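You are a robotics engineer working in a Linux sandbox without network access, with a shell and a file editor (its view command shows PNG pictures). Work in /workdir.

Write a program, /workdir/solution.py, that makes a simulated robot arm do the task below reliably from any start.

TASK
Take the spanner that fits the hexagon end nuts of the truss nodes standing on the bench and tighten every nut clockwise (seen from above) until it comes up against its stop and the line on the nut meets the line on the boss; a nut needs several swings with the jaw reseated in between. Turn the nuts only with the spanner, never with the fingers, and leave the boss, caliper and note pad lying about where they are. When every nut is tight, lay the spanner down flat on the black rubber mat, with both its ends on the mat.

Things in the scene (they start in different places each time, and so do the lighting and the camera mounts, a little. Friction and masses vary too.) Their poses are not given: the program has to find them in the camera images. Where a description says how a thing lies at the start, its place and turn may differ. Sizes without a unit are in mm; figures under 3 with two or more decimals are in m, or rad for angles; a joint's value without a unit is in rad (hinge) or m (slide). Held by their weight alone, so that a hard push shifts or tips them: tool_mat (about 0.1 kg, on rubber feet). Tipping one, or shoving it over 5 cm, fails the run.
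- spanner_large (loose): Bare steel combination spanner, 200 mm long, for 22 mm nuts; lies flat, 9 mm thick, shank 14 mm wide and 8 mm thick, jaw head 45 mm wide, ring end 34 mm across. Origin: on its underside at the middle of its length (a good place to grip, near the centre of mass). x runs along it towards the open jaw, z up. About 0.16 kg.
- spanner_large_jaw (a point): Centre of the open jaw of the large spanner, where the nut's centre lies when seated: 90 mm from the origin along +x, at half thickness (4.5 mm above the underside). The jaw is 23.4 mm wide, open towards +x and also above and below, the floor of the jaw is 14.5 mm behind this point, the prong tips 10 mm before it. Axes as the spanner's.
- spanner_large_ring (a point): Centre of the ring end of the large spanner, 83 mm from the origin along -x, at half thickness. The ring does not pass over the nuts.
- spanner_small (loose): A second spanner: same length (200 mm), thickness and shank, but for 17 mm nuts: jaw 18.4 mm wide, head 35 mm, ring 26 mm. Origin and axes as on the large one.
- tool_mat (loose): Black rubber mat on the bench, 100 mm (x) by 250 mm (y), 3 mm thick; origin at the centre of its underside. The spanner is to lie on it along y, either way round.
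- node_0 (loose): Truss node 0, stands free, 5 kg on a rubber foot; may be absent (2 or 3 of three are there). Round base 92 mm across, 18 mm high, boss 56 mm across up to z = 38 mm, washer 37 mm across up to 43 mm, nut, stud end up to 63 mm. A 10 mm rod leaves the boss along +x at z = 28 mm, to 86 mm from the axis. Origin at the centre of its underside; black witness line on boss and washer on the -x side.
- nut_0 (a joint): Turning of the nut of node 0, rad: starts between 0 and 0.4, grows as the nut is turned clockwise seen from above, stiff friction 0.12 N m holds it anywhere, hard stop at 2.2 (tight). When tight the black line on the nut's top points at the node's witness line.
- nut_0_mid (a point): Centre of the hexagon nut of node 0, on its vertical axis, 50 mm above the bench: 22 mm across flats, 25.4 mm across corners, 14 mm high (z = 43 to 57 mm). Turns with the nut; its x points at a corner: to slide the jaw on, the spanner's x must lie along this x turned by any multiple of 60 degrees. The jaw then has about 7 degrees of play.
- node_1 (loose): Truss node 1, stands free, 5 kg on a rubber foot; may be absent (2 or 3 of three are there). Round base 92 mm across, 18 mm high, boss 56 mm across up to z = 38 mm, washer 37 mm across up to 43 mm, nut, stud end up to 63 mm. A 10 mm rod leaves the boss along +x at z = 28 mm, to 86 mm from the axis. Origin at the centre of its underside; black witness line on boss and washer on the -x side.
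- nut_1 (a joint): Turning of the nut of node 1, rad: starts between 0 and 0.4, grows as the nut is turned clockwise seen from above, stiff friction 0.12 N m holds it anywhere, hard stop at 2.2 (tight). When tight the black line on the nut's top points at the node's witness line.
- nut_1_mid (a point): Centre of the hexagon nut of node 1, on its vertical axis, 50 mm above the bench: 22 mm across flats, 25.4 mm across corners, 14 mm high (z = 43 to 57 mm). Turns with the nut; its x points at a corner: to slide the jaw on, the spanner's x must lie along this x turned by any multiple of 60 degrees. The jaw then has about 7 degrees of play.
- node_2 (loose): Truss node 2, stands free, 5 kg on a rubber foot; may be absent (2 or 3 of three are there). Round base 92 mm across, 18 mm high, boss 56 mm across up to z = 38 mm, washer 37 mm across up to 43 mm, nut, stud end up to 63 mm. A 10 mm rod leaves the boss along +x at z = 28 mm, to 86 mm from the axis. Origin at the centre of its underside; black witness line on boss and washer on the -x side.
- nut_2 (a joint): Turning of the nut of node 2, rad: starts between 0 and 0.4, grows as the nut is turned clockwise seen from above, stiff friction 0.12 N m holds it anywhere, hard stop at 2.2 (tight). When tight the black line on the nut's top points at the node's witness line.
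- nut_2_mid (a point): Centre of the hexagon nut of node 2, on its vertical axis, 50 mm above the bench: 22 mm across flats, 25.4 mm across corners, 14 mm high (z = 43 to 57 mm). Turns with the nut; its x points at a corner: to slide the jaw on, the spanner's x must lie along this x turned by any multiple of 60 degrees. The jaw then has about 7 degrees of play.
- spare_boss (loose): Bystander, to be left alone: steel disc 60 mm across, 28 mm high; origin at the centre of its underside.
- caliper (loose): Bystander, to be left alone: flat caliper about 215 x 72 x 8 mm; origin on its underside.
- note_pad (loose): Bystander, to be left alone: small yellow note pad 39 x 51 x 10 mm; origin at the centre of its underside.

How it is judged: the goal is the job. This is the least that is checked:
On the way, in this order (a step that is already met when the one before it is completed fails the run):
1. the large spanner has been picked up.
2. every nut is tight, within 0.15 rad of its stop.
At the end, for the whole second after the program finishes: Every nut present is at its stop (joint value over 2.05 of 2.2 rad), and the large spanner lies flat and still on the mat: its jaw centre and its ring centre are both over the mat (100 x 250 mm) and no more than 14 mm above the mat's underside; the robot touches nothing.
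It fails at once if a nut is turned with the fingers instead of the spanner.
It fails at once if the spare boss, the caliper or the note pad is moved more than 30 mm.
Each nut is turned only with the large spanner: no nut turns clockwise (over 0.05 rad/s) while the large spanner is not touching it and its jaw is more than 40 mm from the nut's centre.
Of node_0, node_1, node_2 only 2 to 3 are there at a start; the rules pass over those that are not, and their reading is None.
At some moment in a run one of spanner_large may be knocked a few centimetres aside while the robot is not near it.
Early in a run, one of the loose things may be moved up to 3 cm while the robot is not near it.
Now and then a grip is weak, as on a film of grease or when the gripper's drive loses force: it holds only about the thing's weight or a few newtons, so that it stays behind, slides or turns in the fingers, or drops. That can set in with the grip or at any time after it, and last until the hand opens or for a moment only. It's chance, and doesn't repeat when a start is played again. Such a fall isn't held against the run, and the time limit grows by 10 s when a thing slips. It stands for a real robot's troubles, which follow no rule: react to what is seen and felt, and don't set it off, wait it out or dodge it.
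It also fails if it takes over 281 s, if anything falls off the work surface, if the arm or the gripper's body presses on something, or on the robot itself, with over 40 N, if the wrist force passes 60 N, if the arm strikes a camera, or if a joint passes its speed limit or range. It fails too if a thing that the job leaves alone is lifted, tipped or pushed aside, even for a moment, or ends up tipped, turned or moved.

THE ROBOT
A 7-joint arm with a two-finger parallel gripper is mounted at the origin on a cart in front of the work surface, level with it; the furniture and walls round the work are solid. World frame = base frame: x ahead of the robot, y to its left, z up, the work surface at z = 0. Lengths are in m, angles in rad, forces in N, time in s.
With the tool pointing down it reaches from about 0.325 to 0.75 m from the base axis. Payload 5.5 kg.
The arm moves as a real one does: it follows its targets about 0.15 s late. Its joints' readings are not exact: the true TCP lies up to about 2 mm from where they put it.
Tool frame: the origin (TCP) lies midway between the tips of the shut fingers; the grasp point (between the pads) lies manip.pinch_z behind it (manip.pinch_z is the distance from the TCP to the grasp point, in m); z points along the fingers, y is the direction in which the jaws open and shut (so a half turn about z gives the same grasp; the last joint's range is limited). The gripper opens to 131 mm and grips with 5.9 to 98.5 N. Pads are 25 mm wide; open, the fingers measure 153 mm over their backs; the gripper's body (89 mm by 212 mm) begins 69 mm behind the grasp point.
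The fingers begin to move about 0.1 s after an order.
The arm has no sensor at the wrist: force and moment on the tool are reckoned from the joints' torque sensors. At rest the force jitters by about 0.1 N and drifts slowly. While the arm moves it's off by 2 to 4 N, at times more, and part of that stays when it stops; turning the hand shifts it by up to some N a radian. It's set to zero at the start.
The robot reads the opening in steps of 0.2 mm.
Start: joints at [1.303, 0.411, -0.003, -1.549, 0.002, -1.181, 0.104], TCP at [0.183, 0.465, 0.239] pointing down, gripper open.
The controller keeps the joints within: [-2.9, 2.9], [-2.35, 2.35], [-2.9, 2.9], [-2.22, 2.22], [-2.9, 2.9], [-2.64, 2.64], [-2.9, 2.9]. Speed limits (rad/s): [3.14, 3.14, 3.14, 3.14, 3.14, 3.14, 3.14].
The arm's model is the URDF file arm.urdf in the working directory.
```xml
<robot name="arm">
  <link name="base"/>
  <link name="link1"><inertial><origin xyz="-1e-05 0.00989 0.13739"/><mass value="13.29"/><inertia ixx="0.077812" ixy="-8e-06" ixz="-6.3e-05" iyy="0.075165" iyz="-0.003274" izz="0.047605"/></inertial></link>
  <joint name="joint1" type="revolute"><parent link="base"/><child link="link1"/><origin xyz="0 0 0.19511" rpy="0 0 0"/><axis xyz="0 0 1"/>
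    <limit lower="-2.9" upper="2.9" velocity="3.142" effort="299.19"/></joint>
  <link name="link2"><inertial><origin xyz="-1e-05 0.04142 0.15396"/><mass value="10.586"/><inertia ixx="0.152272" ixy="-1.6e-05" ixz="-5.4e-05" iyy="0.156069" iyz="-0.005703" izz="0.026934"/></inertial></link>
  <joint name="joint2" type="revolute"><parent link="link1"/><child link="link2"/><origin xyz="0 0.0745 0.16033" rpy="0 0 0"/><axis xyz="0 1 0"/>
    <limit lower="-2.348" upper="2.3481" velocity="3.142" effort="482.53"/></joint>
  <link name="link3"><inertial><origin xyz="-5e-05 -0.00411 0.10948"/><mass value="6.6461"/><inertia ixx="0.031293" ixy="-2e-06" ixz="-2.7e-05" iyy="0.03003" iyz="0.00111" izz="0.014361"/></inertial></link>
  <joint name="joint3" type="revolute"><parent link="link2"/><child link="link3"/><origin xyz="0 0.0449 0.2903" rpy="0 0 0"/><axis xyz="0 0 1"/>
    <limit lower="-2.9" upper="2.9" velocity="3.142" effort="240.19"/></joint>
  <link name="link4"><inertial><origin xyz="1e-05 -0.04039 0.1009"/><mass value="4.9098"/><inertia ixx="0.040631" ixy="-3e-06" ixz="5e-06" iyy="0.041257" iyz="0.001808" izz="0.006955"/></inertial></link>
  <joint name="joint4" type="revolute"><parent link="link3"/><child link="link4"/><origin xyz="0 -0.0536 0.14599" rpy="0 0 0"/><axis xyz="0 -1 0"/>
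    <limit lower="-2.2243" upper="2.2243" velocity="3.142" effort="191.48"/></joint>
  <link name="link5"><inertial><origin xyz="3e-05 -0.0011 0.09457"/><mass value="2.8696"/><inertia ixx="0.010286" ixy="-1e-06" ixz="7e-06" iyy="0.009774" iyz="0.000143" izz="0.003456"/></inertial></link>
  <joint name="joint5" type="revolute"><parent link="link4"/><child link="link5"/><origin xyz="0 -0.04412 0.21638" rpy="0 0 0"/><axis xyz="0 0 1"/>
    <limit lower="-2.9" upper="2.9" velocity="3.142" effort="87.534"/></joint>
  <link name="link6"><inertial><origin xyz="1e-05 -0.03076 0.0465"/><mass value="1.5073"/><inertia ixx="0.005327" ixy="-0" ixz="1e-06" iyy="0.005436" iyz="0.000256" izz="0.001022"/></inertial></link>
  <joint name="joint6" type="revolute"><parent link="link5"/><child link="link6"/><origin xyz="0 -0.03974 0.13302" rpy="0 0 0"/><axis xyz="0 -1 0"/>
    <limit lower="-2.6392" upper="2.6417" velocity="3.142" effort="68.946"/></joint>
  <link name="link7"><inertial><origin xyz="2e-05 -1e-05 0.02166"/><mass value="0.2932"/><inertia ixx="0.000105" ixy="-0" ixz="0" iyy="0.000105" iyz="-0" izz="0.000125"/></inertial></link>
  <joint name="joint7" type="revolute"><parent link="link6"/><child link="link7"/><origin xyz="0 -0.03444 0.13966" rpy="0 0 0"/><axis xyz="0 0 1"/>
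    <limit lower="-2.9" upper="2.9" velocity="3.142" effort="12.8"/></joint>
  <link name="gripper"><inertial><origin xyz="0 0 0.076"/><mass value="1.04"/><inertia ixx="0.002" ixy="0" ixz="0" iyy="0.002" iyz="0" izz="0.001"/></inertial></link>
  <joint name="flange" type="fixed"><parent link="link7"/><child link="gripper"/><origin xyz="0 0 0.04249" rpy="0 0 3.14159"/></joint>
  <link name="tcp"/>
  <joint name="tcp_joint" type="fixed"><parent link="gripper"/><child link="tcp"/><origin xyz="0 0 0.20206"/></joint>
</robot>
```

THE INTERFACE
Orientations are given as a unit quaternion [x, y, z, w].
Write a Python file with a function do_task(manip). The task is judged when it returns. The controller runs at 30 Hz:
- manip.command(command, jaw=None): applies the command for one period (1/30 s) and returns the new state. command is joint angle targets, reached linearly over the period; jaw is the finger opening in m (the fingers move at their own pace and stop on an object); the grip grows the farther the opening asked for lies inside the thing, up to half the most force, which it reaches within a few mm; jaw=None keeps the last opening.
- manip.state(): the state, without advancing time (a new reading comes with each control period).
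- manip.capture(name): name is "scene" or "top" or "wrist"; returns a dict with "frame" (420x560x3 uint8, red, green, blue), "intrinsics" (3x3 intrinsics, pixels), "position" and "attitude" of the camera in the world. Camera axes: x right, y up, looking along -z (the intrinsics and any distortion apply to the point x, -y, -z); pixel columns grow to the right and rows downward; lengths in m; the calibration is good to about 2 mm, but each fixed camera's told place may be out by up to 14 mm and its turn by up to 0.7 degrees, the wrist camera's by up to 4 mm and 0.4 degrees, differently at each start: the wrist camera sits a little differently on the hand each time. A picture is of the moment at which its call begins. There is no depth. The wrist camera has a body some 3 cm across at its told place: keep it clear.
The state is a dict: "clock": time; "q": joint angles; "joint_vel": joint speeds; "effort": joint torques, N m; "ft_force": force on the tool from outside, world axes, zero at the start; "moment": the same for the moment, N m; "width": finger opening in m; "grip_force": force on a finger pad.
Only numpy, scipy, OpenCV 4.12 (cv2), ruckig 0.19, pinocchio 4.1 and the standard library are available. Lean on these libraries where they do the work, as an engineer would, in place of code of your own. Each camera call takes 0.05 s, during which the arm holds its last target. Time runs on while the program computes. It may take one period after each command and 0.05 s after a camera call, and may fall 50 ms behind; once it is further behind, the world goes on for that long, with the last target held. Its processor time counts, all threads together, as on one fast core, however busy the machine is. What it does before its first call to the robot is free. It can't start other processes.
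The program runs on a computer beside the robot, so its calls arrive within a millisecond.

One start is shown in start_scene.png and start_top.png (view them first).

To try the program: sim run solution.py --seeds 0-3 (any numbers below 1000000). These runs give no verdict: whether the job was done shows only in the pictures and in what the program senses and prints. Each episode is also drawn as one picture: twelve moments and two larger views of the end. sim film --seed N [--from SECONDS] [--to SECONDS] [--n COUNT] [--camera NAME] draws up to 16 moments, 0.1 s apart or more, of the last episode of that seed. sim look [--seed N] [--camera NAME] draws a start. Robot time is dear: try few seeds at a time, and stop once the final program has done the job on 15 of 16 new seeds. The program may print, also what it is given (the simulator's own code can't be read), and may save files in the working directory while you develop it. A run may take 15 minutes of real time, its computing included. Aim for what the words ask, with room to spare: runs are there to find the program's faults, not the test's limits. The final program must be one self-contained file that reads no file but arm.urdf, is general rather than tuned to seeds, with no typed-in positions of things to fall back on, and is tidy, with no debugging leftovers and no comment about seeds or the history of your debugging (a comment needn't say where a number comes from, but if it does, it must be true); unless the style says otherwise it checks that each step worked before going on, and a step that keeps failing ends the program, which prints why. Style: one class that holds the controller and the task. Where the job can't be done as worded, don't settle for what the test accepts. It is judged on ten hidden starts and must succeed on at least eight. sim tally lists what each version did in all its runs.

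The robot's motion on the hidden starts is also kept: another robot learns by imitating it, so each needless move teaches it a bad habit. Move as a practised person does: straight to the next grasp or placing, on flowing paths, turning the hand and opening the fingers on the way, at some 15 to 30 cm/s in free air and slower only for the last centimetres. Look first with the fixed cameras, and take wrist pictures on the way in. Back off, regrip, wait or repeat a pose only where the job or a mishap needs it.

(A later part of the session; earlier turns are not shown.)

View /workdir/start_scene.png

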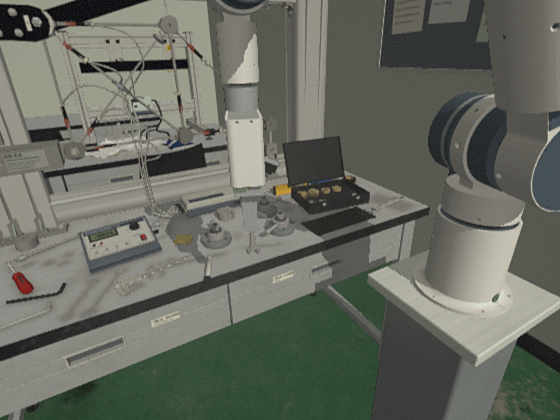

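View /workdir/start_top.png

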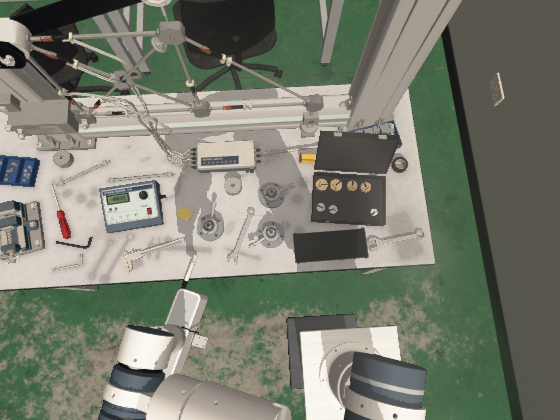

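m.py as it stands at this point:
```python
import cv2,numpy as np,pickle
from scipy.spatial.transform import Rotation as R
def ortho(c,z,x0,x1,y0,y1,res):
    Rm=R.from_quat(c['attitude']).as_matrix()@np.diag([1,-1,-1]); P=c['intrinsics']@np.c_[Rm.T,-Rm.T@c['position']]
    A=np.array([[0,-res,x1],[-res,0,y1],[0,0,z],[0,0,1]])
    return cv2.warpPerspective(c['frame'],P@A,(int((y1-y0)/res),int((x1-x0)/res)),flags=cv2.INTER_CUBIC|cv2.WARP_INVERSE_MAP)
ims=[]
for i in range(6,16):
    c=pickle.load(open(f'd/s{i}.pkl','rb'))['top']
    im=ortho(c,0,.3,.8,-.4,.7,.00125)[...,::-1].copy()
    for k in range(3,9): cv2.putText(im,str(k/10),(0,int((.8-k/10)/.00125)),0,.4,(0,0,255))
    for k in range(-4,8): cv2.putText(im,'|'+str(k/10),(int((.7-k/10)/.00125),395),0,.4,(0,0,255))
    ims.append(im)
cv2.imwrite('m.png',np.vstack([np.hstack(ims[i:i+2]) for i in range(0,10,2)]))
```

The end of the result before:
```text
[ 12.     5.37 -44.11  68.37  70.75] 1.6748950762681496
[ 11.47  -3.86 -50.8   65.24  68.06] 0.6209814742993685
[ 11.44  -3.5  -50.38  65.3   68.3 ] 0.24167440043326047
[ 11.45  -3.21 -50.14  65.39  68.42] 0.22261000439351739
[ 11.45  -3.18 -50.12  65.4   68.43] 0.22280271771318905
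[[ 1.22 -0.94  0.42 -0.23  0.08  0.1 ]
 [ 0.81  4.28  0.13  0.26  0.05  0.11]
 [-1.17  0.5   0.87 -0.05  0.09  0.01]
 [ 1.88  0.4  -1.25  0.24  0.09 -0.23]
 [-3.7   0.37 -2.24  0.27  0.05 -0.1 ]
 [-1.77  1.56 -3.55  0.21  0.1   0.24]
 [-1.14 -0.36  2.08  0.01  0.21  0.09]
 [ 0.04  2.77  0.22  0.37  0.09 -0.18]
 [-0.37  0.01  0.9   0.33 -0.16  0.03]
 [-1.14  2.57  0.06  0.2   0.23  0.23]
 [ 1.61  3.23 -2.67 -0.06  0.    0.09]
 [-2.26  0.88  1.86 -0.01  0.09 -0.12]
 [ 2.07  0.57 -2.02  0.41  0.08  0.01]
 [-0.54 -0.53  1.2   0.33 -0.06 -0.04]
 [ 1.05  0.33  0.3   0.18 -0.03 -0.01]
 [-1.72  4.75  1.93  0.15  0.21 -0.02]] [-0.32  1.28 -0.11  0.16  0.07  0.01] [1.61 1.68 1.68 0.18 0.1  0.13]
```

```bash
cd /workdir; cat > solution.py <<'E'
"""Tighten the nuts of the truss nodes with the large spanner, then lay it on the mat.

The top camera gives the layout. The wrist camera, calibrated on the finger pads, places the
spanner, the nuts and the mat exactly. The hand always points down and holds the spanner with its
jaw along the tool's x, right under the wrist camera, so jaw and nut are seen in the same picture.
"""
from itertools import permutations
from types import SimpleNamespace

import cv2
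import numpy as np
import pinocchio as pin
from ruckig import InputParameter, Ruckig, Synchronization, Trajectory
from scipy.optimize import least_squares
from scipy.spatial.transform import Rotation

DT = 1 / 30
DEG = np.pi / 180
MM = 1e-3
FLAT = 60 * DEG                      # from one seating of the jaw to the next
PLAY = 7 * DEG                       # free turn of the jaw on a nut, either way
REACH = (0.325, 0.745)               # distances of the TCP from the base axis
SURVEY = (0.25, 0.80, -0.55, 0.75)   # x and y range of the work surface that is searched

SPANNER_TOP = 9 * MM
JAW_X, RING_X = 90 * MM, -83 * MM
NUT_TOP, NUT_CORNER = 57 * MM, 12.7 * MM
NUT_TRAVEL = 2.2                     # from slack to the stop
TIGHT = 4 * DEG                      # largest gap between the two lines of a tight nut
MAT_SIZE, MAT_TOP = (0.25, 0.10), 3 * MM
PAD_HALF_WIDTH, PAD_THICKNESS, PAD_Z = 11.45 * MM, 3 * MM, (-3.2 * MM, -50.1 * MM)

GRASP_Z = 2.5 * MM                   # height of the TCP over the underside of the spanner
WORK_Z = GRASP_Z + 47.5 * MM         # jaw on the nut, clear of the washer
TRAVEL_Z = 0.105
LOOK_Z = 0.15
STANDOFF = 25 * MM                   # jaw drawn back until it clears the corners of the nut
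OPEN = 36 * MM

# Speeds as (m/s, rad/s).
FAST, NEAR, FINE = (0.28, 1.7), (0.16, 1.3), (0.05, 0.9)
FEEL = (0.02, 0.12)

# A hand pose is [x, y, z, yaw, u, v]: the point (u, v) of the hand stands at (x, y), the TCP at
# height z. With (u, v) at the jaw, a change of yaw alone swings the spanner about the nut.
X, Y, Z, YAW, U, V = range(6)


def wrap(angle, period=2 * np.pi):
    return (angle + period / 2) % period - period / 2


def unit(angle):
    return np.stack([np.cos(angle), np.sin(angle)], -1)


def turn(points, angle):
    c, s = np.cos(angle), np.sin(angle)
    return np.asarray(points) @ np.array([[c, s], [-s, c]])


def lift(points, z):
    return np.c_[points, np.broadcast_to(z, len(points))]


def polyline(corners, step):
    """Points along a line that runs anticlockwise round a shape, and its directions there."""
    corners = np.asarray(corners, float)
    points, tangents = [], []
    for a, b in zip(corners[:-1], corners[1:]):
        length = np.linalg.norm(b - a)
        count = max(1, int(length / step))
        points.append(a + np.outer((np.arange(count) + 1) / (count + 1), b - a))
        tangents.append(np.tile((b - a) / length, (count, 1)))
    return np.vstack(points), np.vstack(tangents)


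def circle(radius, count, centre=(0, 0), span=(0, 2 * np.pi)):
    angles = np.linspace(*span, count, endpoint=False)
    return centre + radius * unit(angles), unit(angles + np.pi / 2)


def join(*outlines):
    return tuple(np.vstack(part) for part in zip(*outlines))


def spanner_outline(jaw, head, ring):
    """Outline of the top face of a spanner with the given widths of jaw, head and ring."""
    k = head / (45 * MM)
    side = [(54.8, 7 / k), (69.8, 15.4), (75.5, 20.3), (83, 22.5), (93, 21), (100, 15.3),
            (96, jaw / 2 / k / MM), (75.5, jaw / 2 / k / MM)]
    side = (np.array(side) - (100, 0)) * k * MM + (0.1, 0)
    centre = (ring / 2 - 0.1, 0)
    neck = np.array([ring - 0.1, 7 * MM])
    return join(polyline(np.vstack([side * (1, -1), side[::-1]]), 2 * MM),
                polyline([neck * (1, -1), side[0] * (1, -1)], 6 * MM),
                polyline([side[0], neck], 6 * MM),
                circle(ring / 2, 26, centre, (40 * DEG, 330 * DEG)),
                circle(ring / 3, 16, centre, (2 * np.pi, 0)))


LARGE = spanner_outline(23.4 * MM, 45 * MM, 34 * MM)
SMALL = spanner_outline(18.4 * MM, 35 * MM, 26 * MM)
MAT = polyline(np.array([(-1, -1), (1, -1), (1, 1), (-1, 1), (-1, -1)]) * MAT_SIZE / 2, 6 * MM)
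HEXAGON = polyline(NUT_CORNER * unit(np.arange(7) * FLAT), 1.5 * MM)
# Round edges of a node: radius, height, and 1 if it is brighter outside, -1 if inside.
NODE_RINGS = ((18.5 * MM, 43 * MM, 1), (28 * MM, 38 * MM, -1), (46 * MM, 18 * MM, 1))
# Discs that cover the held spanner and the fingers: distance behind the jaw's centre, radius.
HANDLE = np.array([(10, 23), (35, 12), (55, 8), (80, 21), (100, 21), (120, 8), (140, 8),
                   (155, 9), (173, 17)]) * MM


# ---------------------------------------------------------------------------- image measurements

def project(camera, points):
    h = points @ camera[:, :3].T + camera[:, 3]
    return h[:, :2] / np.maximum(h[:, 2:], 1e-6)


def sample(image, pixels):
    return cv2.remap(image, np.float32(pixels), None, cv2.INTER_LINEAR)


def plan_view(view, image, origin, shape, cell, z):
    """The image as seen straight down on the plane at height z: columns along x, rows along y."""
    plane = np.array([[cell, 0, origin[0]], [0, cell, origin[1]], [0, 0, z], [0, 0, 1]])
    return cv2.warpPerspective(image, view.camera @ plane, shape,
                               flags=cv2.INTER_LINEAR | cv2.WARP_INVERSE_MAP)


def edge_map(view, origin, shape, cell, z, order):
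    """Edges in plan view as vectors; order 2 doubles their angles, so their sign drops out."""
    grey = cv2.GaussianBlur(plan_view(view, view.grey, origin, shape, cell, z), (0, 0), 0.6)
    size, angle = cv2.cartToPolar(cv2.Sobel(grey, cv2.CV_32F, 1, 0, scale=1 / 8),
                                  cv2.Sobel(grey, cv2.CV_32F, 0, 1, scale=1 / 8))
    size *= plan_view(view, view.clear, origin, shape, cell, z) > 0.99
    soft = 0.02 if order == 2 else 0.06
    return cv2.merge(cv2.polarToCart(size / (size + soft), order * angle))


def match_outline(edges, outline, angle, cell, order):
    """For each cell of an edge map, how well the outline, turned by angle, fits centred on it."""
    points, tangents = turn(outline[0], angle), turn(outline[1], angle)
    cells = np.round(points / cell).astype(int)
    hx, hy = np.abs(cells).max(0)
    template = np.zeros((2 * hy + 1, 2 * hx + 1, 2), np.float32)
    np.add.at(template, (cells[:, 1] + hy, cells[:, 0] + hx),
              unit(order * np.arctan2(-tangents[:, 0], tangents[:, 1])) / len(points))
    score = np.zeros(edges.shape[:2], np.float32)
    score[hy:-hy, hx:-hx] = cv2.matchTemplate(edges, template, cv2.TM_CCORR)
    return score


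def peaks(score, count, spacing):
    """The highest local maxima as (column, row)."""
    score, found = score.copy(), []
    for _ in range(count):
        found.append(cv2.minMaxLoc(score)[3])
        cv2.circle(score, found[-1], int(spacing), -np.inf, -1)
    return found


def fit_edges(image, clear, draw, guess, spread, reaches, rising, falling, contrast):
    """Fit a model to the edges of an image.

    draw(x) gives the pixels of the model's edge points and of points a little further along the
    edges. The edges are sought across them within each of the reaches (pixels) in turn; rising
    and falling weigh an edge that is brighter or darker outside. Returns the parameters, and for
    each point whether it is in sight and whether it has an edge under it.
    """
    guess, spread = np.asarray(guess, float), np.asarray(spread, float)
    rising, falling = np.reshape(rising, (-1, 1)), np.reshape(falling, (-1, 1))
    x = np.zeros(len(guess))
    for reach in reaches:
        pixels, ahead = draw(guess + x * spread)
        along = (ahead - pixels) / (np.linalg.norm(ahead - pixels, axis=1)[:, None] + 1e-12)
        normals = along[:, ::-1] * (-1, 1)
        steps = np.arange(-reach - 1, reach + 1.1, 0.5)
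        profile = sample(image, pixels[:, None] + normals[:, None] * steps[:, None])
        slope = profile[:, 2:] - profile[:, :-2]
        slope = np.maximum(slope * rising, -slope * falling)
        steps, rows = steps[1:-1], np.arange(len(pixels))
        merit = slope / (slope + 2 * contrast) * (1 - 0.4 * (steps / reach) ** 2)
        best = merit[:, 1:-1].argmax(1) + 1
        left, peak, right = (slope[rows, best + k] for k in (-1, 0, 1))
        shift = (right - left) / (2 * np.maximum(2 * peak - left - right, 1e-6))
        edge = pixels + normals * (steps[best] + 0.5 * np.clip(shift, -1, 1))[:, None]
        seen = sample(clear, pixels[None])[0] > 0.99
        weight = seen * np.clip(peak / contrast - 0.5, 0, 1)

        def misfit(x):
            return ((draw(guess + x * spread)[0] - edge) * normals).sum(1)

        x = least_squares(lambda x: np.r_[weight * misfit(x), 0.3 * x], x, loss="cauchy",
                          f_scale=max(0.4, reach / 4), max_nfev=4).x
    return guess + x * spread, seen, (weight > 0.3) & (np.abs(misfit(x)) < 0.8)


def fit_outline(view, outline, pose, spread, reaches, rising, falling, contrast=0.05):
    """Refine the pose [x, y, yaw, z, slope] of a flat outline; returns it and the share matched."""
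    both = np.vstack([outline[0], outline[0] + MM * outline[1]])

    def draw(p):
        points = lift(p[:2] + turn(both * (np.cos(p[4]), 1), p[2]), p[3] + both[:, 0] * np.sin(p[4]))
        return project(view.camera, points).reshape(2, -1, 2)

    pose, seen, matched = fit_edges(view.grey, view.clear, draw, pose, spread, reaches,
                                    rising, falling, contrast)
    return pose, matched.sum() / max(seen.sum(), len(seen) / 2)


def search_outline(view, outline, centre, radius, angles, z, order, cell=2.5 * MM):
    """Best pose [x, y, yaw, z, slope] of an outline near centre, among the given angles."""
    half = int((radius + np.linalg.norm(outline[0], axis=1).max()) / cell) + 2
    origin = np.asarray(centre) - half * cell
    edges = edge_map(view, origin, (2 * half + 1,) * 2, cell, z, order)
    fits = [(*cv2.minMaxLoc(match_outline(edges, outline, a, cell, order))[1::2], a) for a in angles]
    _, where, angle = max(fits)
    return np.r_[origin + np.array(where) * cell, angle, z, 0]


def node_score(view, origin, shape, cell):
    """For each cell, how much the edges round it look like washer, boss and base of a node."""
    washer, boss, base = (
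        sign * match_outline(edge_map(view, origin, shape, cell, z, 1), circle(r, 48), 0, cell, 1)
        for r, z, sign in NODE_RINGS)
    return 0.4 * (washer + boss) + 0.2 * base


def fit_nut(view, centre):
    """Centre of a nut, the direction of one of its corners, and the share of edges matched."""
    def draw_rings(p):
        return project(view.camera, rings + (p[0], p[1], 0)).reshape(2, -1, 2)

    parts = [(circle(r, 36), z) for r, z, _ in NODE_RINGS[:2]]
    rings = np.vstack([lift(points + k * MM * tangents, z)
                       for k in (0, 1) for (points, tangents), z in parts])
    outward = np.repeat([1.0, 0.0], 36)
    centre = fit_edges(view.grey, view.clear, draw_rings, centre, (0.01, 0.01), (5, 2),
                       outward, 1 - outward, 0.1)[0]
    angles = np.arange(72) * 5 * DEG
    rim = project(view.camera, lift(centre + np.vstack([r * unit(angles) for r in
                                                        (11.4 * MM, 12 * MM)]), NUT_TOP))
    brightness = sample(view.grey, rim.reshape(2, -1, 2)).mean(0)
    corner = np.angle(brightness @ np.exp(6j * angles)) / 6
    pose, share = fit_outline(view, HEXAGON, [*centre, corner, NUT_TOP, 0],
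                              (3 * MM, 3 * MM, 0.2, 1e-6, 1e-6), (2.5, 1.5), 0, 1, 0.12)
    return pose[:2], pose[2], share


def line_depth(view, centre, angles, radii, z):
    """How much darker than both its sides a radial line is at each angle; 0 where it is hidden."""
    along, across = unit(angles)[:, None], unit(angles + np.pi / 2)[:, None]
    tones, seen = [], True
    for side in (-2.2 * MM, 0, 2.2 * MM):
        points = centre + along * np.asarray(radii)[:, None] + across * side
        pixels = project(view.camera, lift(points.reshape(-1, 2), z)).reshape(len(angles), -1, 2)
        tones.append(sample(view.grey, pixels))
        seen = seen & (sample(view.clear, pixels) > 0.99)
    return np.median(seen * (np.minimum(tones[0], tones[2]) - tones[1]), axis=1)


class SpannerTask:
    """Arm controller and task. A step that goes wrong raises RuntimeError, which run() handles."""

    def __init__(self, manip):
        self.manip = manip
        self.model = pin.buildModelFromUrdf("arm.urdf")
        self.data = self.model.createData()
        self.tcp = self.model.getFrameId("tcp")
        self.planner = Ruckig(1)
        self.state = manip.state()
        self.q = np.array(self.state["q"])
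        self.pose = self.measured_pose((0, 0))   # the pose last commanded
        self.goal = self.pose.copy()             # the pose at which all strokes end
        self.strokes = []
        self.time = 0.0
        self.opening = None
        self.mount = np.eye(4)                   # correction of the wrist camera, tool frame
        self.held = None                         # spanner in the hand: [x, y, yaw, z, slope]
        self.nodes, self.spanners = [], []
        self.mat = self.clearance = None
        self.shifts = []                         # wrist camera's places minus the top camera's

    # ------------------------------------------------------------------------------------ motion

    def tool_frame(self, q):
        pin.framesForwardKinematics(self.model, self.data, np.asarray(q))
        return self.data.oMf[self.tcp].homogeneous.copy()

    def measured_pose(self, point):
        frame = self.tool_frame(self.state["q"])
        yaw = np.arctan2(frame[1, 0], frame[0, 0])
        return np.r_[frame[:2, 3] + turn(point, yaw), frame[2, 3], yaw, point]

    # --------------------------------------------------------------------------------- seeing

    def snap(self, name):
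        shot = self.manip.capture(name)
        pose = np.eye(4)
        pose[:3, :3] = Rotation.from_quat(shot["attitude"]).as_matrix() * (1, -1, -1)
        pose[:3, 3] = shot["position"]
        return shot, pose

    def top_view(self):
        shot, pose = self.snap("top")
        grey = np.log(np.float32(cv2.cvtColor(shot["frame"], cv2.COLOR_RGB2GRAY)) + 10)
        return SimpleNamespace(colour=shot["frame"], grey=grey, clear=np.ones_like(grey),
                               camera=shot["intrinsics"] @ np.linalg.inv(pose)[:3])
E
cat > t1.py <<'E'
import pickle,numpy as np,cv2,time
from solution import *
np.set_printoptions(precision=3,suppress=True,linewidth=200); cv2.setNumThreads(1)
class M:
    def __init__(s,i): s.d=pickle.load(open(f'd/s{i}.pkl','rb'))
    def state(s): return dict(q=np.array([ 1.3026,  0.4115, -0.0021, -1.5492,  0.0027, -1.1811,  0.1039]),width=.13114,ft_force=np.zeros(3),clock=0)
    def capture(s,n): return s.d[n]
if __name__=='__main__':
 for i in range(16):
    t=SpannerTask(M(i)); v=t.top_view(); cell=2.5e-3; o=np.array([.25,-.55]); sh=(220,520)
    t0=time.time(); S=node_score(v,o,sh,cell); print(i,'nodes',[(o+np.array(p)*cell,round(float(S[p[::-1]]),2)) for p in peaks(S,5,30)],time.time()-t0)
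    E=edge_map(v,o,sh,cell,.003,1); A=np.arange(0,180,3)*DEG; S=np.array([match_outline(E,MAT,a,cell,1) for a in A]); B=S.max(0)
    print('  mat',[(o+np.array(p)*cell,round(float(B[p[::-1]]),2)) for p in peaks(B,3,30)],time.time()-t0)
    E=edge_map(v,o,sh,cell,.007,2); A=np.arange(0,360,3)*DEG; S=np.array([match_outline(E,LARGE,a,cell,2) for a in A]); B=S.max(0)
    for p in peaks(B,4,30):
        a=A[S[:,p[1],p[0]].argmax()]; c=o+np.array(p)*cell
        r=[]
        for O in (LARGE,SMALL):
            r.append(max(match_outline(edge_map(v,c-.12,(161,161),.0015,.007,2),O,a+f+d*DEG,.0015,2).max() for f in (0,np.pi) for d in (-1.5,0,1.5)))
        print('  sp',c,round(a/DEG),round(float(B[p[::-1]]),2),np.array(r))
    print(time.time()-t0)
E
python t1.py
```

```text
0 nodes [(array([0.633, 0.355]), 0.54), (array([0.515, 0.51 ]), 0.54), (array([0.64, 0.66]), 0.36), (array([0.75 , 0.448]), 0.31), (array([0.75 , 0.367]), 0.3)] 0.05179190635681152
  mat [(array([0.432, 0.035]), 0.86), (array([0.44, 0.11]), 0.46), (array([ 0.425, -0.04 ]), 0.43)] 0.6526010036468506
  sp [0.738 0.365] 78 0.48 [0.451 0.433]
  sp [ 0.677 -0.023] 267 0.47 [0.433 0.48 ]
  sp [ 0.488 -0.028] 81 0.43 [0.346 0.37 ]
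  sp [0.488 0.06 ] 273 0.42 [0.354 0.387]
2.061638116836548
1 nodes [(array([0.415, 0.375]), 0.62), (array([0.528, 0.23 ]), 0.6), (array([0.613, 0.345]), 0.57), (array([0.617, 0.677]), 0.36), (array([0.728, 0.387]), 0.32)] 0.03841257095336914
  mat [(array([0.415, 0.052]), 0.86), (array([ 0.613, -0.03 ]), 0.52), (array([ 0.535, -0.02 ]), 0.5)] 0.5923240184783936
  sp [0.718 0.392] 78 0.48 [0.455 0.434]
  sp [ 0.66  -0.005] 267 0.47 [0.442 0.462]
  sp [ 0.655 -0.08 ] 102 0.44 [0.43  0.383]
  sp [0.365 0.022] 102 0.43 [0.371 0.367]
1.9286446571350098
2 nodes [(array([0.538, 0.262]), 0.59), (array([0.57 , 0.147]), 0.54), (array([0.515, 0.415]), 0.53), (array([0.627, 0.65 ]), 0.35), (array([0.74, 0.44]), 0.33)] 0.03988075256347656
  mat [(array([0.43 , 0.032]), 0.85), (array([0.438, 0.107]), 0.45), (array([ 0.422, -0.042]), 0.43)] 0.6047627925872803
  sp [ 0.46  -0.245] 192 0.48 [0.489 0.4  ]
  sp [ 0.672 -0.035] 267 0.48 [0.44  0.523]
  sp [0.732 0.362] 78 0.47 [0.461 0.439]
  sp [ 0.485 -0.03 ] 84 0.42 [0.375 0.397]
1.9949302673339844
3 nodes [(array([0.615, 0.18 ]), 0.54), (array([0.508, 0.323]), 0.54), (array([0.643, 0.667]), 0.37), (array([0.755, 0.455]), 0.3), (array([0.755, 0.375]), 0.29)] 0.038370370864868164
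  mat [(array([ 0.43 , -0.038]), 0.88), (array([ 0.427, -0.113]), 0.47), (array([0.435, 0.037]), 0.46)] 0.5824930667877197
  sp [0.745 0.372] 78 0.5 [0.493 0.461]
  sp [ 0.688 -0.025] 264 0.47 [0.45  0.516]
  sp [ 0.483 -0.07 ] 78 0.47 [0.39  0.401]
  sp [ 0.378 -0.058] 96 0.42 [0.395 0.369]
1.8711652755737305
4 nodes [(array([0.51 , 0.445]), 0.62), (array([0.573, 0.295]), 0.62), (array([0.627, 0.655]), 0.35), (array([0.738, 0.445]), 0.32), (array([0.738, 0.367]), 0.31)] 0.03543686866760254
  mat [(array([0.417, 0.037]), 0.88), (array([ 0.623, -0.05 ]), 0.53), (array([ 0.54, -0.04]), 0.51)] 0.5309693813323975
  sp [0.728 0.372] 78 0.51 [0.46  0.467]
  sp [ 0.667 -0.02 ] 267 0.47 [0.44  0.528]
  sp [0.365 0.068] 261 0.45 [0.397 0.364]
  sp [0.443 0.343] 120 0.45 [0.399 0.353]
1.868851661682129
5 nodes [(array([0.555, 0.412]), 0.54), (array([0.617, 0.247]), 0.49), (array([0.62 , 0.657]), 0.35), (array([0.728, 0.448]), 0.32), (array([0.725, 0.37 ]), 0.31)] 0.03867936134338379
  mat [(array([0.412, 0.055]), 0.85), (array([ 0.61 , -0.045]), 0.51), (array([ 0.53 , -0.035]), 0.51)] 0.5999093055725098
  sp [0.715 0.372] 78 0.5 [0.447 0.436]
  sp [ 0.66  -0.038] 102 0.46 [0.446 0.442]
  sp [ 0.478 -0.055] 90 0.46 [0.449 0.434]
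  sp [ 0.402 -0.178] 78 0.42 [0.365 0.34 ]
1.897871494293213
6 nodes [(array([0.607, 0.147]), 0.57), (array([0.58, 0.27]), 0.57), (array([0.625, 0.657]), 0.35), (array([0.74, 0.45]), 0.29), (array([0.74, 0.37]), 0.28)] 0.03966116905212402
  mat [(array([0.427, 0.095]), 0.83), (array([0.425, 0.17 ]), 0.43), (array([ 0.547, -0.045]), 0.43)] 0.5954358577728271
  sp [0.422 0.325] 96 0.51 [0.483 0.4  ]
  sp [0.728 0.365] 78 0.47 [0.42  0.444]
  sp [ 0.675 -0.028] 267 0.42 [0.39  0.429]
  sp [ 0.67  -0.103] 102 0.41 [0.376 0.345]
1.9892172813415527
7 nodes [(array([0.64 , 0.167]), 0.66), (array([0.57, 0.38]), 0.63), (array([0.633, 0.655]), 0.36), (array([0.742, 0.407]), 0.32), (array([0.765, 0.255]), 0.28)] 0.04390549659729004
  mat [(array([0.427, 0.035]), 0.88), (array([0.422, 0.11 ]), 0.44), (array([ 0.545, -0.055]), 0.43)] 0.6258430480957031
  sp [0.732 0.367] 78 0.5 [0.455 0.455]
  sp [ 0.672 -0.03 ] 267 0.48 [0.452 0.503]
  sp [ 0.492 -0.068] 93 0.44 [0.436 0.469]
  sp [ 0.665 -0.105] 102 0.43 [0.383 0.393]
2.0933315753936768
8 nodes [(array([0.52 , 0.502]), 0.57), (array([0.672, 0.175]), 0.56), (array([0.645, 0.667]), 0.36), (array([0.755, 0.455]), 0.31), (array([0.755, 0.357]), 0.3)] 0.04072308540344238
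  mat [(array([0.432, 0.122]), 0.88), (array([0.43 , 0.198]), 0.46), (array([0.432, 0.045]), 0.44)] 0.6026496887207031
  sp [ 0.685 -0.02 ] 267 0.49 [0.465 0.49 ]
  sp [ 0.425 -0.113] 81 0.49 [0.434 0.402]
  sp [0.745 0.37 ] 78 0.48 [0.442 0.443]
  sp [0.367 0.127] 270 0.48 [0.378 0.374]
2.023184061050415
9 nodes [(array([0.595, 0.167]), 0.57), (array([0.51 , 0.432]), 0.57), (array([0.538, 0.285]), 0.56), (array([0.63 , 0.663]), 0.36), (array([0.742, 0.372]), 0.31)] 0.04515433311462402
  mat [(array([0.435, 0.042]), 0.88), (array([0.438, 0.117]), 0.43), (array([ 0.43 , -0.035]), 0.43)] 0.6463632583618164
  sp [ 0.677 -0.02 ] 267 0.51 [0.477 0.468]
  sp [0.735 0.375] 78 0.5 [0.469 0.472]
  sp [ 0.49  -0.015] 84 0.46 [0.405 0.445]
  sp [0.383 0.367] 267 0.43 [0.453 0.352]
2.0825095176696777
10 nodes [(array([0.528, 0.35 ]), 0.57), (array([0.497, 0.518]), 0.54), (array([0.665, 0.188]), 0.53), (array([0.63 , 0.665]), 0.32), (array([0.74 , 0.455]), 0.3)] 0.04589390754699707
  mat [(array([0.425, 0.08 ]), 0.85), (array([ 0.623, -0.042]), 0.5), (array([ 0.54 , -0.033]), 0.46)] 0.6176900863647461
  sp [0.728 0.38 ] 78 0.47 [0.44  0.394]
  sp [ 0.67  -0.018] 267 0.47 [0.427 0.504]
  sp [ 0.488 -0.053] 90 0.42 [0.394 0.427]
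  sp [ 0.665 -0.093] 102 0.4 [0.368 0.358]
2.0712921619415283
11 nodes [(array([0.603, 0.402]), 0.57), (array([0.643, 0.16 ]), 0.55), (array([0.633, 0.67 ]), 0.35), (array([0.742, 0.458]), 0.32), (array([0.742, 0.377]), 0.3)] 0.04807472229003906
  mat [(array([0.43, 0.05]), 0.87), (array([ 0.623, -0.04 ]), 0.49), (array([ 0.545, -0.03 ]), 0.48)] 0.6453971862792969
  sp [0.73  0.382] 78 0.49 [0.469 0.468]
  sp [ 0.422 -0.183] 96 0.47 [0.476 0.344]
  sp [ 0.672 -0.015] 264 0.46 [0.439 0.538]
  sp [0.485 0.   ] 84 0.43 [0.398 0.418]
2.0263864994049072
12 nodes [(array([0.568, 0.392]), 0.64), (array([0.583, 0.198]), 0.62), (array([0.61, 0.66]), 0.37), (array([0.723, 0.37 ]), 0.32), (array([0.723, 0.45 ]), 0.31)] 0.04507017135620117
  mat [(array([0.41 , 0.045]), 0.85), (array([ 0.61, -0.05]), 0.46), (array([ 0.53, -0.04]), 0.46)] 0.6316614151000977
  sp [ 0.402 -0.193] 87 0.58 [0.546 0.42 ]
  sp [0.71  0.365] 78 0.51 [0.454 0.458]
  sp [ 0.655 -0.023] 267 0.48 [0.468 0.495]
  sp [ 0.657 -0.123] 84 0.43 [0.393 0.424]
2.0366780757904053
13 nodes [(array([0.502, 0.385]), 0.59), (array([0.637, 0.35 ]), 0.57), (array([0.645, 0.672]), 0.33), (array([0.758, 0.46 ]), 0.3), (array([0.755, 0.362]), 0.28)] 0.042830467224121094
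  mat [(array([0.438, 0.052]), 0.85), (array([0.435, 0.127]), 0.45), (array([ 0.435, -0.023]), 0.42)] 0.6118917465209961
  sp [ 0.445 -0.185] 84 0.56 [0.553 0.392]
  sp [0.745 0.375] 78 0.48 [0.46  0.451]
  sp [ 0.688 -0.015] 264 0.45 [0.42  0.486]
  sp [ 0.68 -0.09] 102 0.42 [0.362 0.365]
2.0416691303253174
14 nodes [(array([0.655, 0.227]), 0.57), (array([0.528, 0.262]), 0.55), (array([0.623, 0.677]), 0.36), (array([0.738, 0.468]), 0.32), (array([0.738, 0.387]), 0.31)] 0.04580187797546387
  mat [(array([0.41 , 0.122]), 0.89), (array([0.41 , 0.045]), 0.46), (array([ 0.63 , -0.035]), 0.45)] 0.615969181060791
  sp [0.725 0.382] 78 0.48 [0.464 0.453]
  sp [ 0.495 -0.208] 159 0.48 [0.417 0.566]
  sp [ 0.672 -0.008] 267 0.48 [0.461 0.495]
  sp [0.35  0.142] 273 0.44 [0.419 0.526]
1.9827680587768555
15 nodes [(array([0.528, 0.478]), 0.61), (array([0.613, 0.215]), 0.61), (array([0.627, 0.67 ]), 0.31), (array([0.74 , 0.458]), 0.29), (array([0.74, 0.36]), 0.27)] 0.040612220764160156
  mat [(array([0.417, 0.07 ]), 0.83), (array([ 0.627, -0.042]), 0.47), (array([ 0.545, -0.033]), 0.45)] 0.6362152099609375
  sp [0.73  0.385] 78 0.48 [0.423 0.432]
  sp [0.355 0.057] 90 0.44 [0.388 0.434]
  sp [ 0.672 -0.015] 267 0.43 [0.39  0.433]
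  sp [ 0.43  -0.163] 96 0.42 [0.475 0.376]
2.033813238143921
```

```bash
cd /workdir; cat > t2.py <<'E'
from t1 import *
cell=2e-3; o=np.array([.3,-.4]); sh=(220,540)
def feat(v):
    g=plan_view(v,v.grey,o,sh,cell,.007)
    bh=cv2.morphologyEx(g,cv2.MORPH_BLACKHAT,cv2.getStructuringElement(cv2.MORPH_ELLIPSE,(5,5)))
    hp=g-cv2.GaussianBlur(g,(0,0),2.)
    return g,np.tanh(bh/.1),np.tanh(hp/.05)
if __name__=='__main__':
  rows=[]
  for i in (0,1,3,4,5,9,10,14,15):
    g,bh,hp=feat(SpannerTask(M(i)).top_view()); rows.append(np.hstack([(np.exp(g)-10).T,255-bh.T*255,128+hp.T*127]))
  cv2.imwrite('m.png',np.vstack([np.hstack(rows[i:i+3]) for i in (0,3,6)]))
E
python t2.py
```

View /workdir/m.png

```text
[ WARN:0@0.513] global loadsave.cpp:1063 imwrite_ Unsupported depth image for selected encoder is fallbacked to CV_8U.
```

```text
read_image /workdir/m.png failed: ret.returncode=1, ret.stderr=b'convert: the picture is 4860x660 pixels; each side may be at most 4096\n'
```

```bash
cd /workdir; sed -i "s/cv2.imwrite.*/cv2.imwrite('m.png',np.vstack(rows).clip(0,255).astype(np.uint8))/" t2.py; python t2.py
```

View /workdir/m.png

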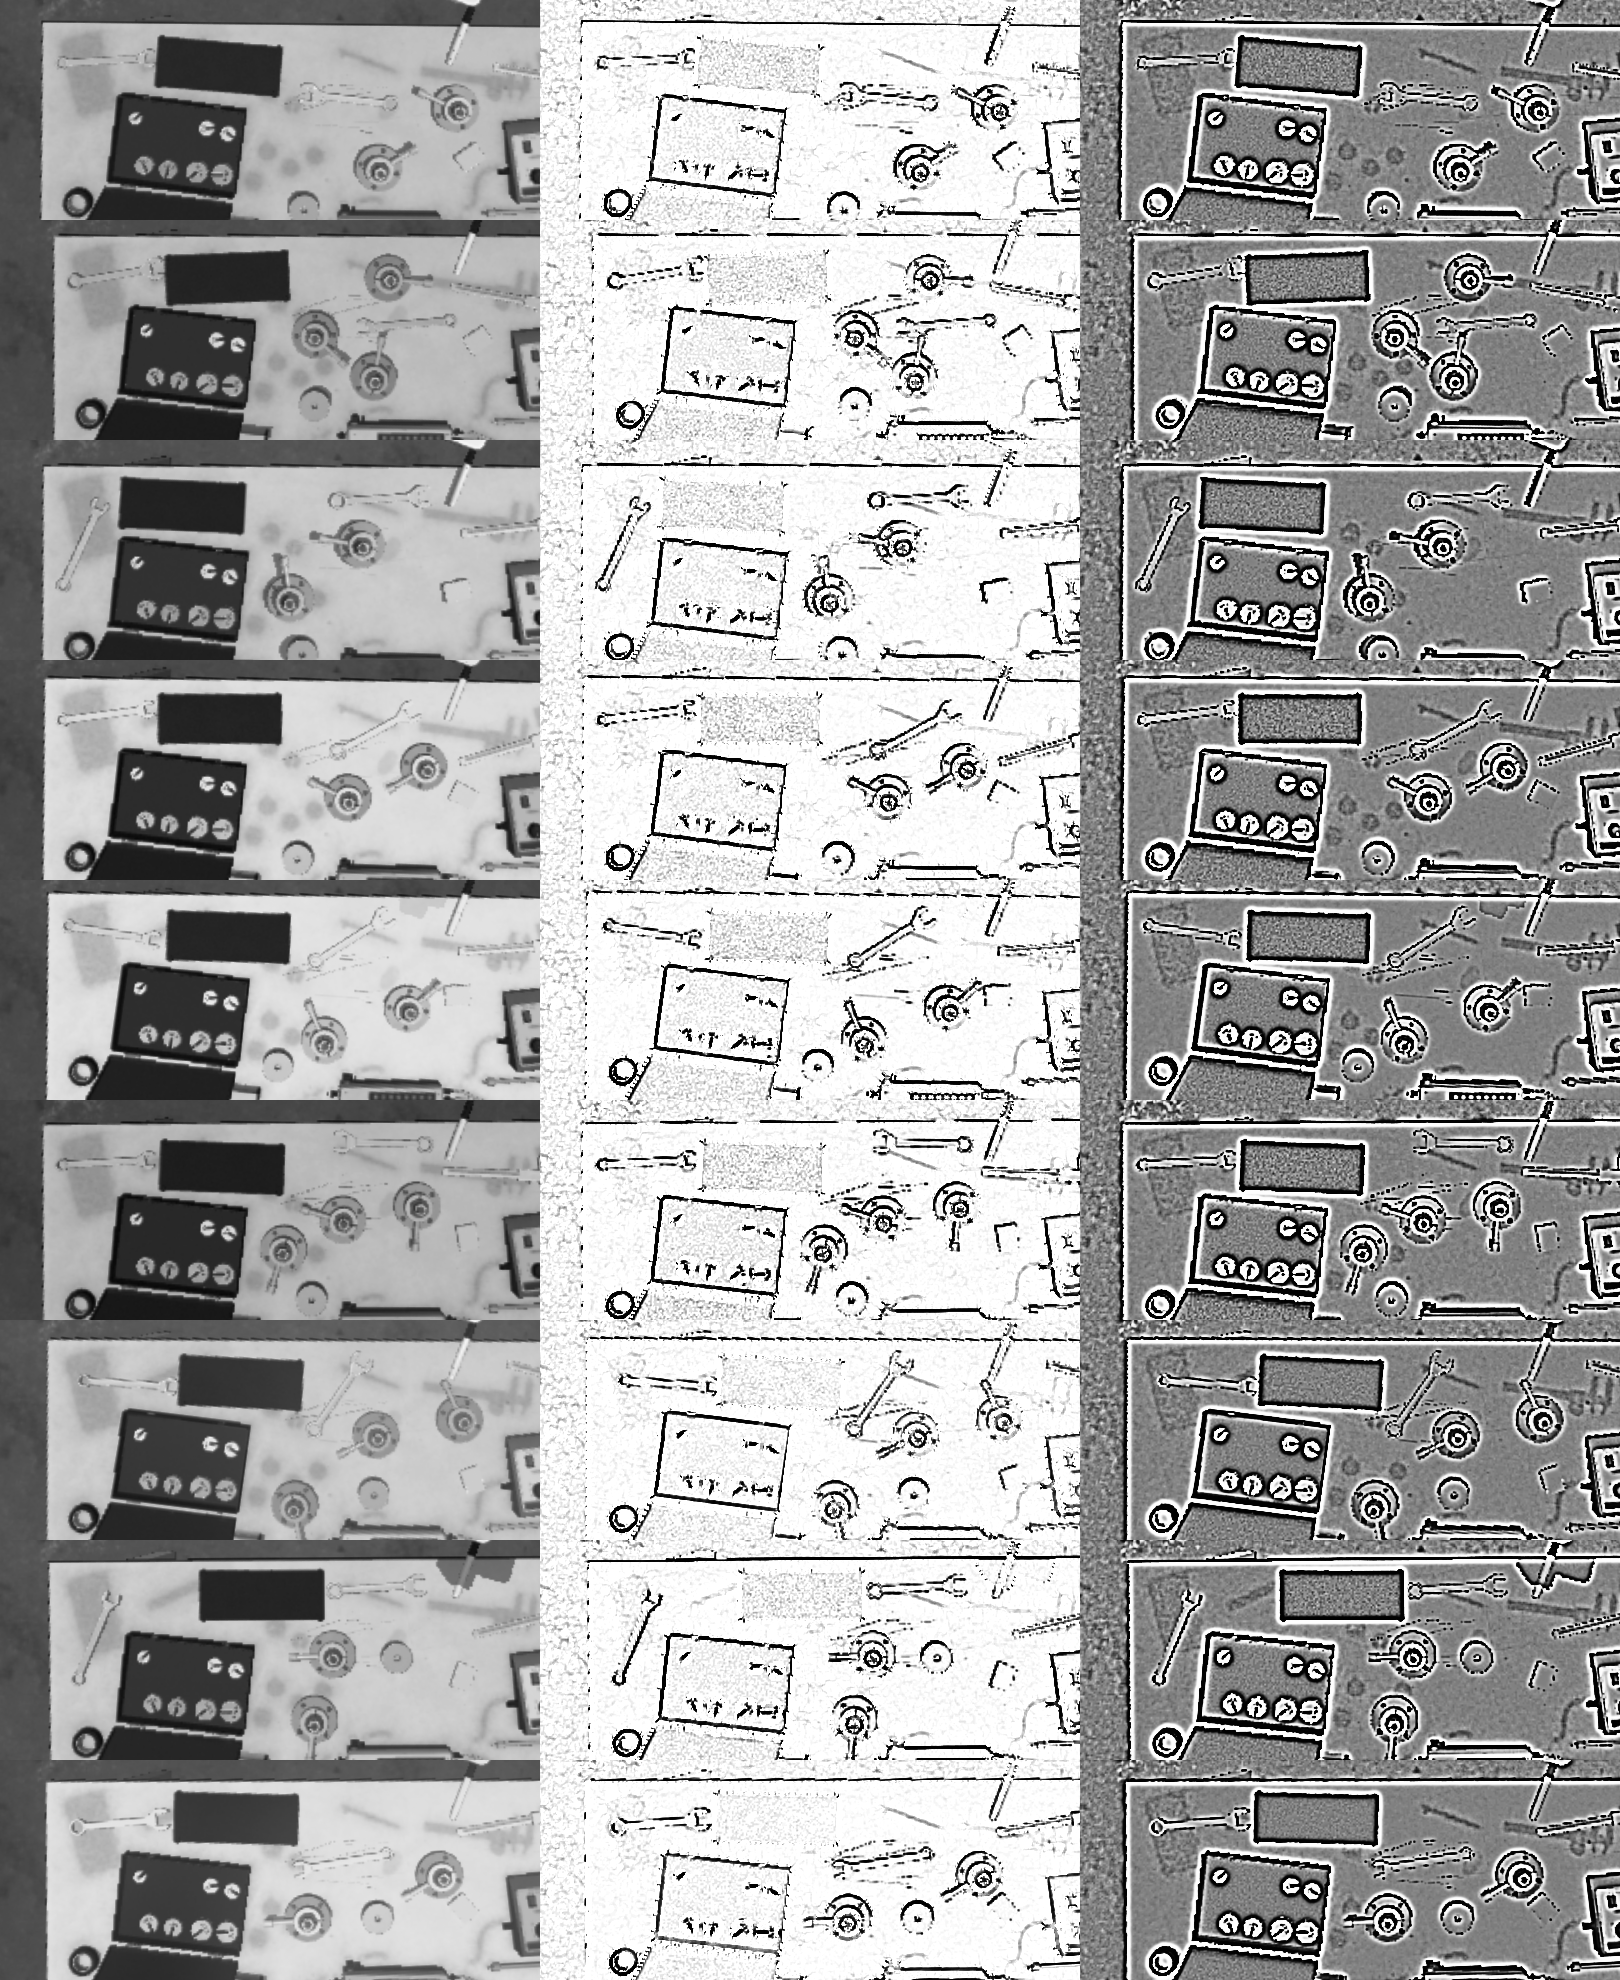

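```bash
cd /workdir; cat > t2.py <<'E'
from t1 import *
def relief(v,o,sh,cell,z,soft=.06):
    g=plan_view(v,v.grey,o,sh,cell,z)
    return np.tanh((g-cv2.GaussianBlur(g,(0,0),.004/cell))/soft)*(plan_view(v,v.clear,o,sh,cell,z)>.99)
def pattern(O,bands):
    n=O[1][:,::-1]*(1,-1)
    return np.vstack([O[0]+n*d*MM for d,w in bands]),np.repeat([w for d,w in bands],len(n))/len(n)
def match(F,pat,a,cell):
    c=np.round(turn(pat[0],a)/cell).astype(int); hx,hy=np.abs(c).max(0); T=np.zeros((2*hy+1,2*hx+1),np.float32)
    np.add.at(T,(c[:,1]+hy,c[:,0]+hx),pat[1]); return cv2.filter2D(F,-1,T,borderType=cv2.BORDER_CONSTANT)
truth={0:(.49,.28),1:(.42,-.17),2:(.46,-.245),3:(.39,.35),4:(.44,.34),5:(.44,.34),6:(.425,.325),7:(.45,.27),8:(.425,-.113),9:(.38,.367),10:(.445,.28),11:(.42,-.183),12:(.4,-.193),13:(.445,-.185),14:(.39,.35),15:(.43,-.163)}
if __name__=='__main__':
 for i in range(16):
    t=SpannerTask(M(i)); v=t.top_view(); cell=2.5e-3; o=np.array([.3,-.45]); sh=(180,440)
    t0=time.time(); S=sum(w*match(relief(v,o,sh,cell,z,.15),pattern(circle(r,48),[(-2.5,-s/2),(2.5,s/2)]),0,cell) for (r,z,s),w in zip(NODE_RINGS,(.4,.4,.2))); print(i,'nodes',[round(float(S[p[::-1]]),2) for p in peaks(S,5,30)],end=' ')
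    F=relief(v,o,(90,220),.005,.003,.15); B=np.max([match(F,pattern(MAT,[(-4,-.5),(4,.5)]),a,.005) for a in np.arange(0,180,4)*DEG],0)
    print('  mat',[round(float(B[p[::-1]]),2) for p in peaks(B,2,15)],time.time()-t0)
    F=relief(v,o,sh,cell,.008); g=plan_view(v,v.grey,o,sh,cell,.008); dark=cv2.dilate(np.uint8(g<np.percentile(g,70)-.8),np.ones((5,5))); F[dark>0]=0
    bands=[(-2.5,.35),(1.5,-.5),(6,.15)]
    PL,PS=pattern(LARGE,bands),pattern(SMALL,bands)
    A=np.arange(0,360,4)*DEG; S=np.array([match(F,PL,a,cell) for a in A]); B=S.max(0)
    for p in peaks(B,4,30):
        a=A[S[:,p[1],p[0]].argmax()]; c=o+np.array(p)*cell
        r=[]; G=relief(v,c-.12,(161,161),.0015,.008)
        for O in (PL,PS):
            r.append([max(match(G,O,a+f+d*DEG,.0015)[70:91,70:91].max() for d in (-2,-.7,.7,2)) for f in (0,np.pi)])
        print('  sp',c,round(a/DEG),round(float(B[p[::-1]]),2),np.array(r).ravel(),'<<<' if np.linalg.norm(c-truth[i])<.04 else '')
    print(time.time()-t0)
E
python t2.py
```

```text
0 nodes [0.42, 0.4, 0.21, 0.21, 0.2]   mat [0.59, 0.4] 0.1098928451538086
  sp [0.497 0.298] 264 0.26 [0.306 0.146 0.193 0.206] <<<
  sp [0.505 0.433] 84 0.21 [0.173 0.119 0.136 0.137] 
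  sp [0.438 0.502] 4 0.21 [0.205 0.113 0.131 0.126] 
  sp [0.473 0.585] 300 0.18 [0.19  0.094 0.153 0.113] 
0.7558515071868896
1 nodes [0.47, 0.46, 0.43, 0.25, 0.21]   mat [0.77, 0.38] 0.11034631729125977
  sp [0.402 0.46 ] 276 0.22 [0.217 0.09  0.134 0.091] 
  sp [ 0.41  -0.175] 100 0.21 [0.306 0.196 0.233 0.223] <<<
  sp [0.352 0.322] 44 0.2 [0.204 0.111 0.117 0.083] 
  sp [0.465 0.295] 144 0.19 [0.182 0.118 0.123 0.133] 
0.7638802528381348
2 nodes [0.44, 0.43, 0.39, 0.26, 0.22]   mat [0.68, 0.36] 0.11206459999084473
  sp [ 0.46  -0.245] 192 0.34 [0.441 0.236 0.263 0.296] <<<
  sp [0.568 0.23 ] 272 0.22 [0.226 0.097 0.126 0.106] 
  sp [0.508 0.095] 40 0.21 [0.216 0.069 0.133 0.088] 
  sp [0.463 0.482] 308 0.2 [0.227 0.068 0.174 0.079] 
0.716489315032959
3 nodes [0.45, 0.41, 0.21, 0.21, 0.2]   mat [0.74, 0.41] 0.08067035675048828
  sp [0.415 0.36 ] 92 0.24 [0.34  0.146 0.211 0.209] <<<
  sp [ 0.527 -0.245] 336 0.22 [0.248 0.231 0.253 0.424] 
  sp [0.497 0.24 ] 84 0.18 [0.224 0.088 0.15  0.087] 
  sp [0.677 0.242] 224 0.18 [0.211 0.099 0.158 0.126] 
0.635512113571167
4 nodes [0.48, 0.46, 0.26, 0.22, 0.21]   mat [0.52, 0.38] 0.09018826484680176
  sp [0.445 0.347] 120 0.23 [0.304 0.165 0.187 0.203] <<<
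  sp [ 0.41  -0.208] 276 0.17 [0.159 0.168 0.238 0.376] 
  sp [0.603 0.467] 196 0.17 [0.196 0.05  0.131 0.089] 
  sp [0.527 0.365] 92 0.16 [0.213 0.116 0.138 0.16 ] 
0.6673967838287354
5 nodes [0.43, 0.41, 0.22, 0.21, 0.21]   mat [0.72, 0.4] 0.09063386917114258
  sp [0.417 0.298] 120 0.19 [0.312 0.158 0.193 0.181] 
  sp [0.713 0.242] 180 0.16 [0.206 0.114 0.141 0.097] 
  sp [0.53 0.41] 96 0.16 [0.143 0.093 0.175 0.09 ] 
  sp [0.643 0.388] 164 0.15 [0.221 0.139 0.195 0.154] 
0.6473114490509033
6 nodes [0.46, 0.44, 0.22, 0.19, 0.18]   mat [0.53, 0.39] 0.10119009017944336
  sp [0.427 0.325] 96 0.4 [0.419 0.199 0.243 0.259] <<<
  sp [0.578 0.188] 88 0.21 [0.217 0.121 0.136 0.101] 
  sp [0.502 0.283] 348 0.2 [0.203 0.091 0.15  0.136] 
  sp [0.647 0.225] 244 0.2 [0.22  0.084 0.184 0.09 ] 
0.6660916805267334
7 nodes [0.51, 0.5, 0.23, 0.2, 0.2]   mat [0.57, 0.41] 0.08860087394714355
  sp [0.453 0.275] 304 0.24 [0.388 0.175 0.188 0.214] <<<
  sp [ 0.417 -0.223] 272 0.19 [0.204 0.176 0.233 0.211] 
  sp [0.58  0.467] 264 0.19 [0.217 0.098 0.221 0.093] 
  sp [0.497 0.355] 24 0.17 [0.194 0.104 0.122 0.102] 
0.665665864944458
8 nodes [0.46, 0.4, 0.22, 0.2, 0.19]   mat [0.54, 0.39] 0.0870673656463623
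  sp [ 0.43  -0.115] 80 0.35 [0.403 0.21  0.227 0.304] <<<
  sp [0.427 0.357] 276 0.19 [0.215 0.198 0.257 0.436] 
  sp [0.607 0.538] 204 0.17 [0.194 0.063 0.119 0.087] 
  sp [0.468 0.45 ] 40 0.16 [0.203 0.089 0.138 0.119] 
0.6799001693725586
9 nodes [0.46, 0.44, 0.43, 0.27, 0.24]   mat [0.79, 0.41] 0.08964180946350098
  sp [0.385 0.367] 268 0.26 [0.311 0.128 0.207 0.187] <<<
  sp [0.525 0.38 ] 256 0.2 [0.191 0.083 0.129 0.114] 
  sp [0.588 0.205] 144 0.19 [0.2   0.122 0.127 0.144] 
  sp [ 0.425 -0.19 ] 272 0.19 [0.211 0.177 0.202 0.316] 
0.6634790897369385
10 nodes [0.4, 0.36, 0.36, 0.23, 0.21]   mat [0.71, 0.33] 0.0978538990020752
  sp [0.453 0.273] 144 0.21 [0.264 0.136 0.137 0.136] <<<
  sp [0.525 0.438] 272 0.2 [0.207 0.103 0.106 0.124] 
  sp [0.53 0.27] 92 0.19 [0.192 0.065 0.118 0.068] 
  sp [0.585 0.518] 180 0.18 [0.176 0.08  0.115 0.081] 
0.6694748401641846
11 nodes [0.43, 0.42, 0.26, 0.22, 0.21]   mat [0.77, 0.37] 0.10440301895141602
  sp [ 0.422 -0.182] 96 0.27 [0.443 0.224 0.227 0.237] <<<
  sp [0.603 0.322] 88 0.19 [0.182 0.08  0.137 0.083] 
  sp [0.615 0.492] 264 0.19 [0.175 0.069 0.125 0.08 ] 
  sp [0.475 0.273] 88 0.19 [0.169 0.189 0.406 0.212] 
0.6500654220581055
12 nodes [0.48, 0.46, 0.22, 0.22, 0.21]   mat [0.72, 0.39] 0.08923697471618652
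  sp [ 0.402 -0.195] 88 0.36 [0.428 0.207 0.251 0.307] <<<
  sp [0.41  0.273] 276 0.2 [0.204 0.199 0.216 0.381] 
  sp [0.655 0.25 ] 216 0.18 [0.212 0.104 0.137 0.129] 
  sp [ 0.392 -0.028] 280 0.18 [0.193 0.11  0.087 0.094] 
0.661318302154541
13 nodes [0.47, 0.43, 0.21, 0.19, 0.19]   mat [0.56, 0.37] 0.07643699645996094
  sp [ 0.445 -0.185] 84 0.33 [0.439 0.192 0.233 0.286] <<<
  sp [0.47  0.313] 68 0.23 [0.204 0.076 0.129 0.091] 
  sp [0.55  0.315] 124 0.2 [0.222 0.087 0.104 0.115] 
  sp [0.443 0.443] 316 0.2 [0.207 0.106 0.124 0.114] 
0.6931579113006592
14 nodes [0.45, 0.42, 0.24, 0.22, 0.18]   mat [0.59, 0.4] 0.09027528762817383
  sp [ 0.497 -0.212] 340 0.19 [0.232 0.196 0.244 0.394] 
  sp [0.517 0.347] 276 0.17 [0.183 0.075 0.146 0.078] 
  sp [0.453 0.288] 340 0.17 [0.177 0.085 0.112 0.094] 
  sp [0.59  0.202] 136 0.16 [0.197 0.106 0.165 0.084] 
0.6630473136901855
15 nodes [0.49, 0.44, 0.21, 0.19, 0.19]   mat [0.67, 0.37] 0.09681439399719238
  sp [ 0.427 -0.165] 96 0.3 [0.38  0.167 0.237 0.253] <<<
  sp [0.497 0.408] 68 0.2 [0.228 0.105 0.118 0.121] 
  sp [0.62 0.47] 176 0.19 [0.222 0.064 0.14  0.091] 
  sp [0.463 0.528] 324 0.19 [0.197 0.073 0.15  0.084] 
0.675004243850708
```

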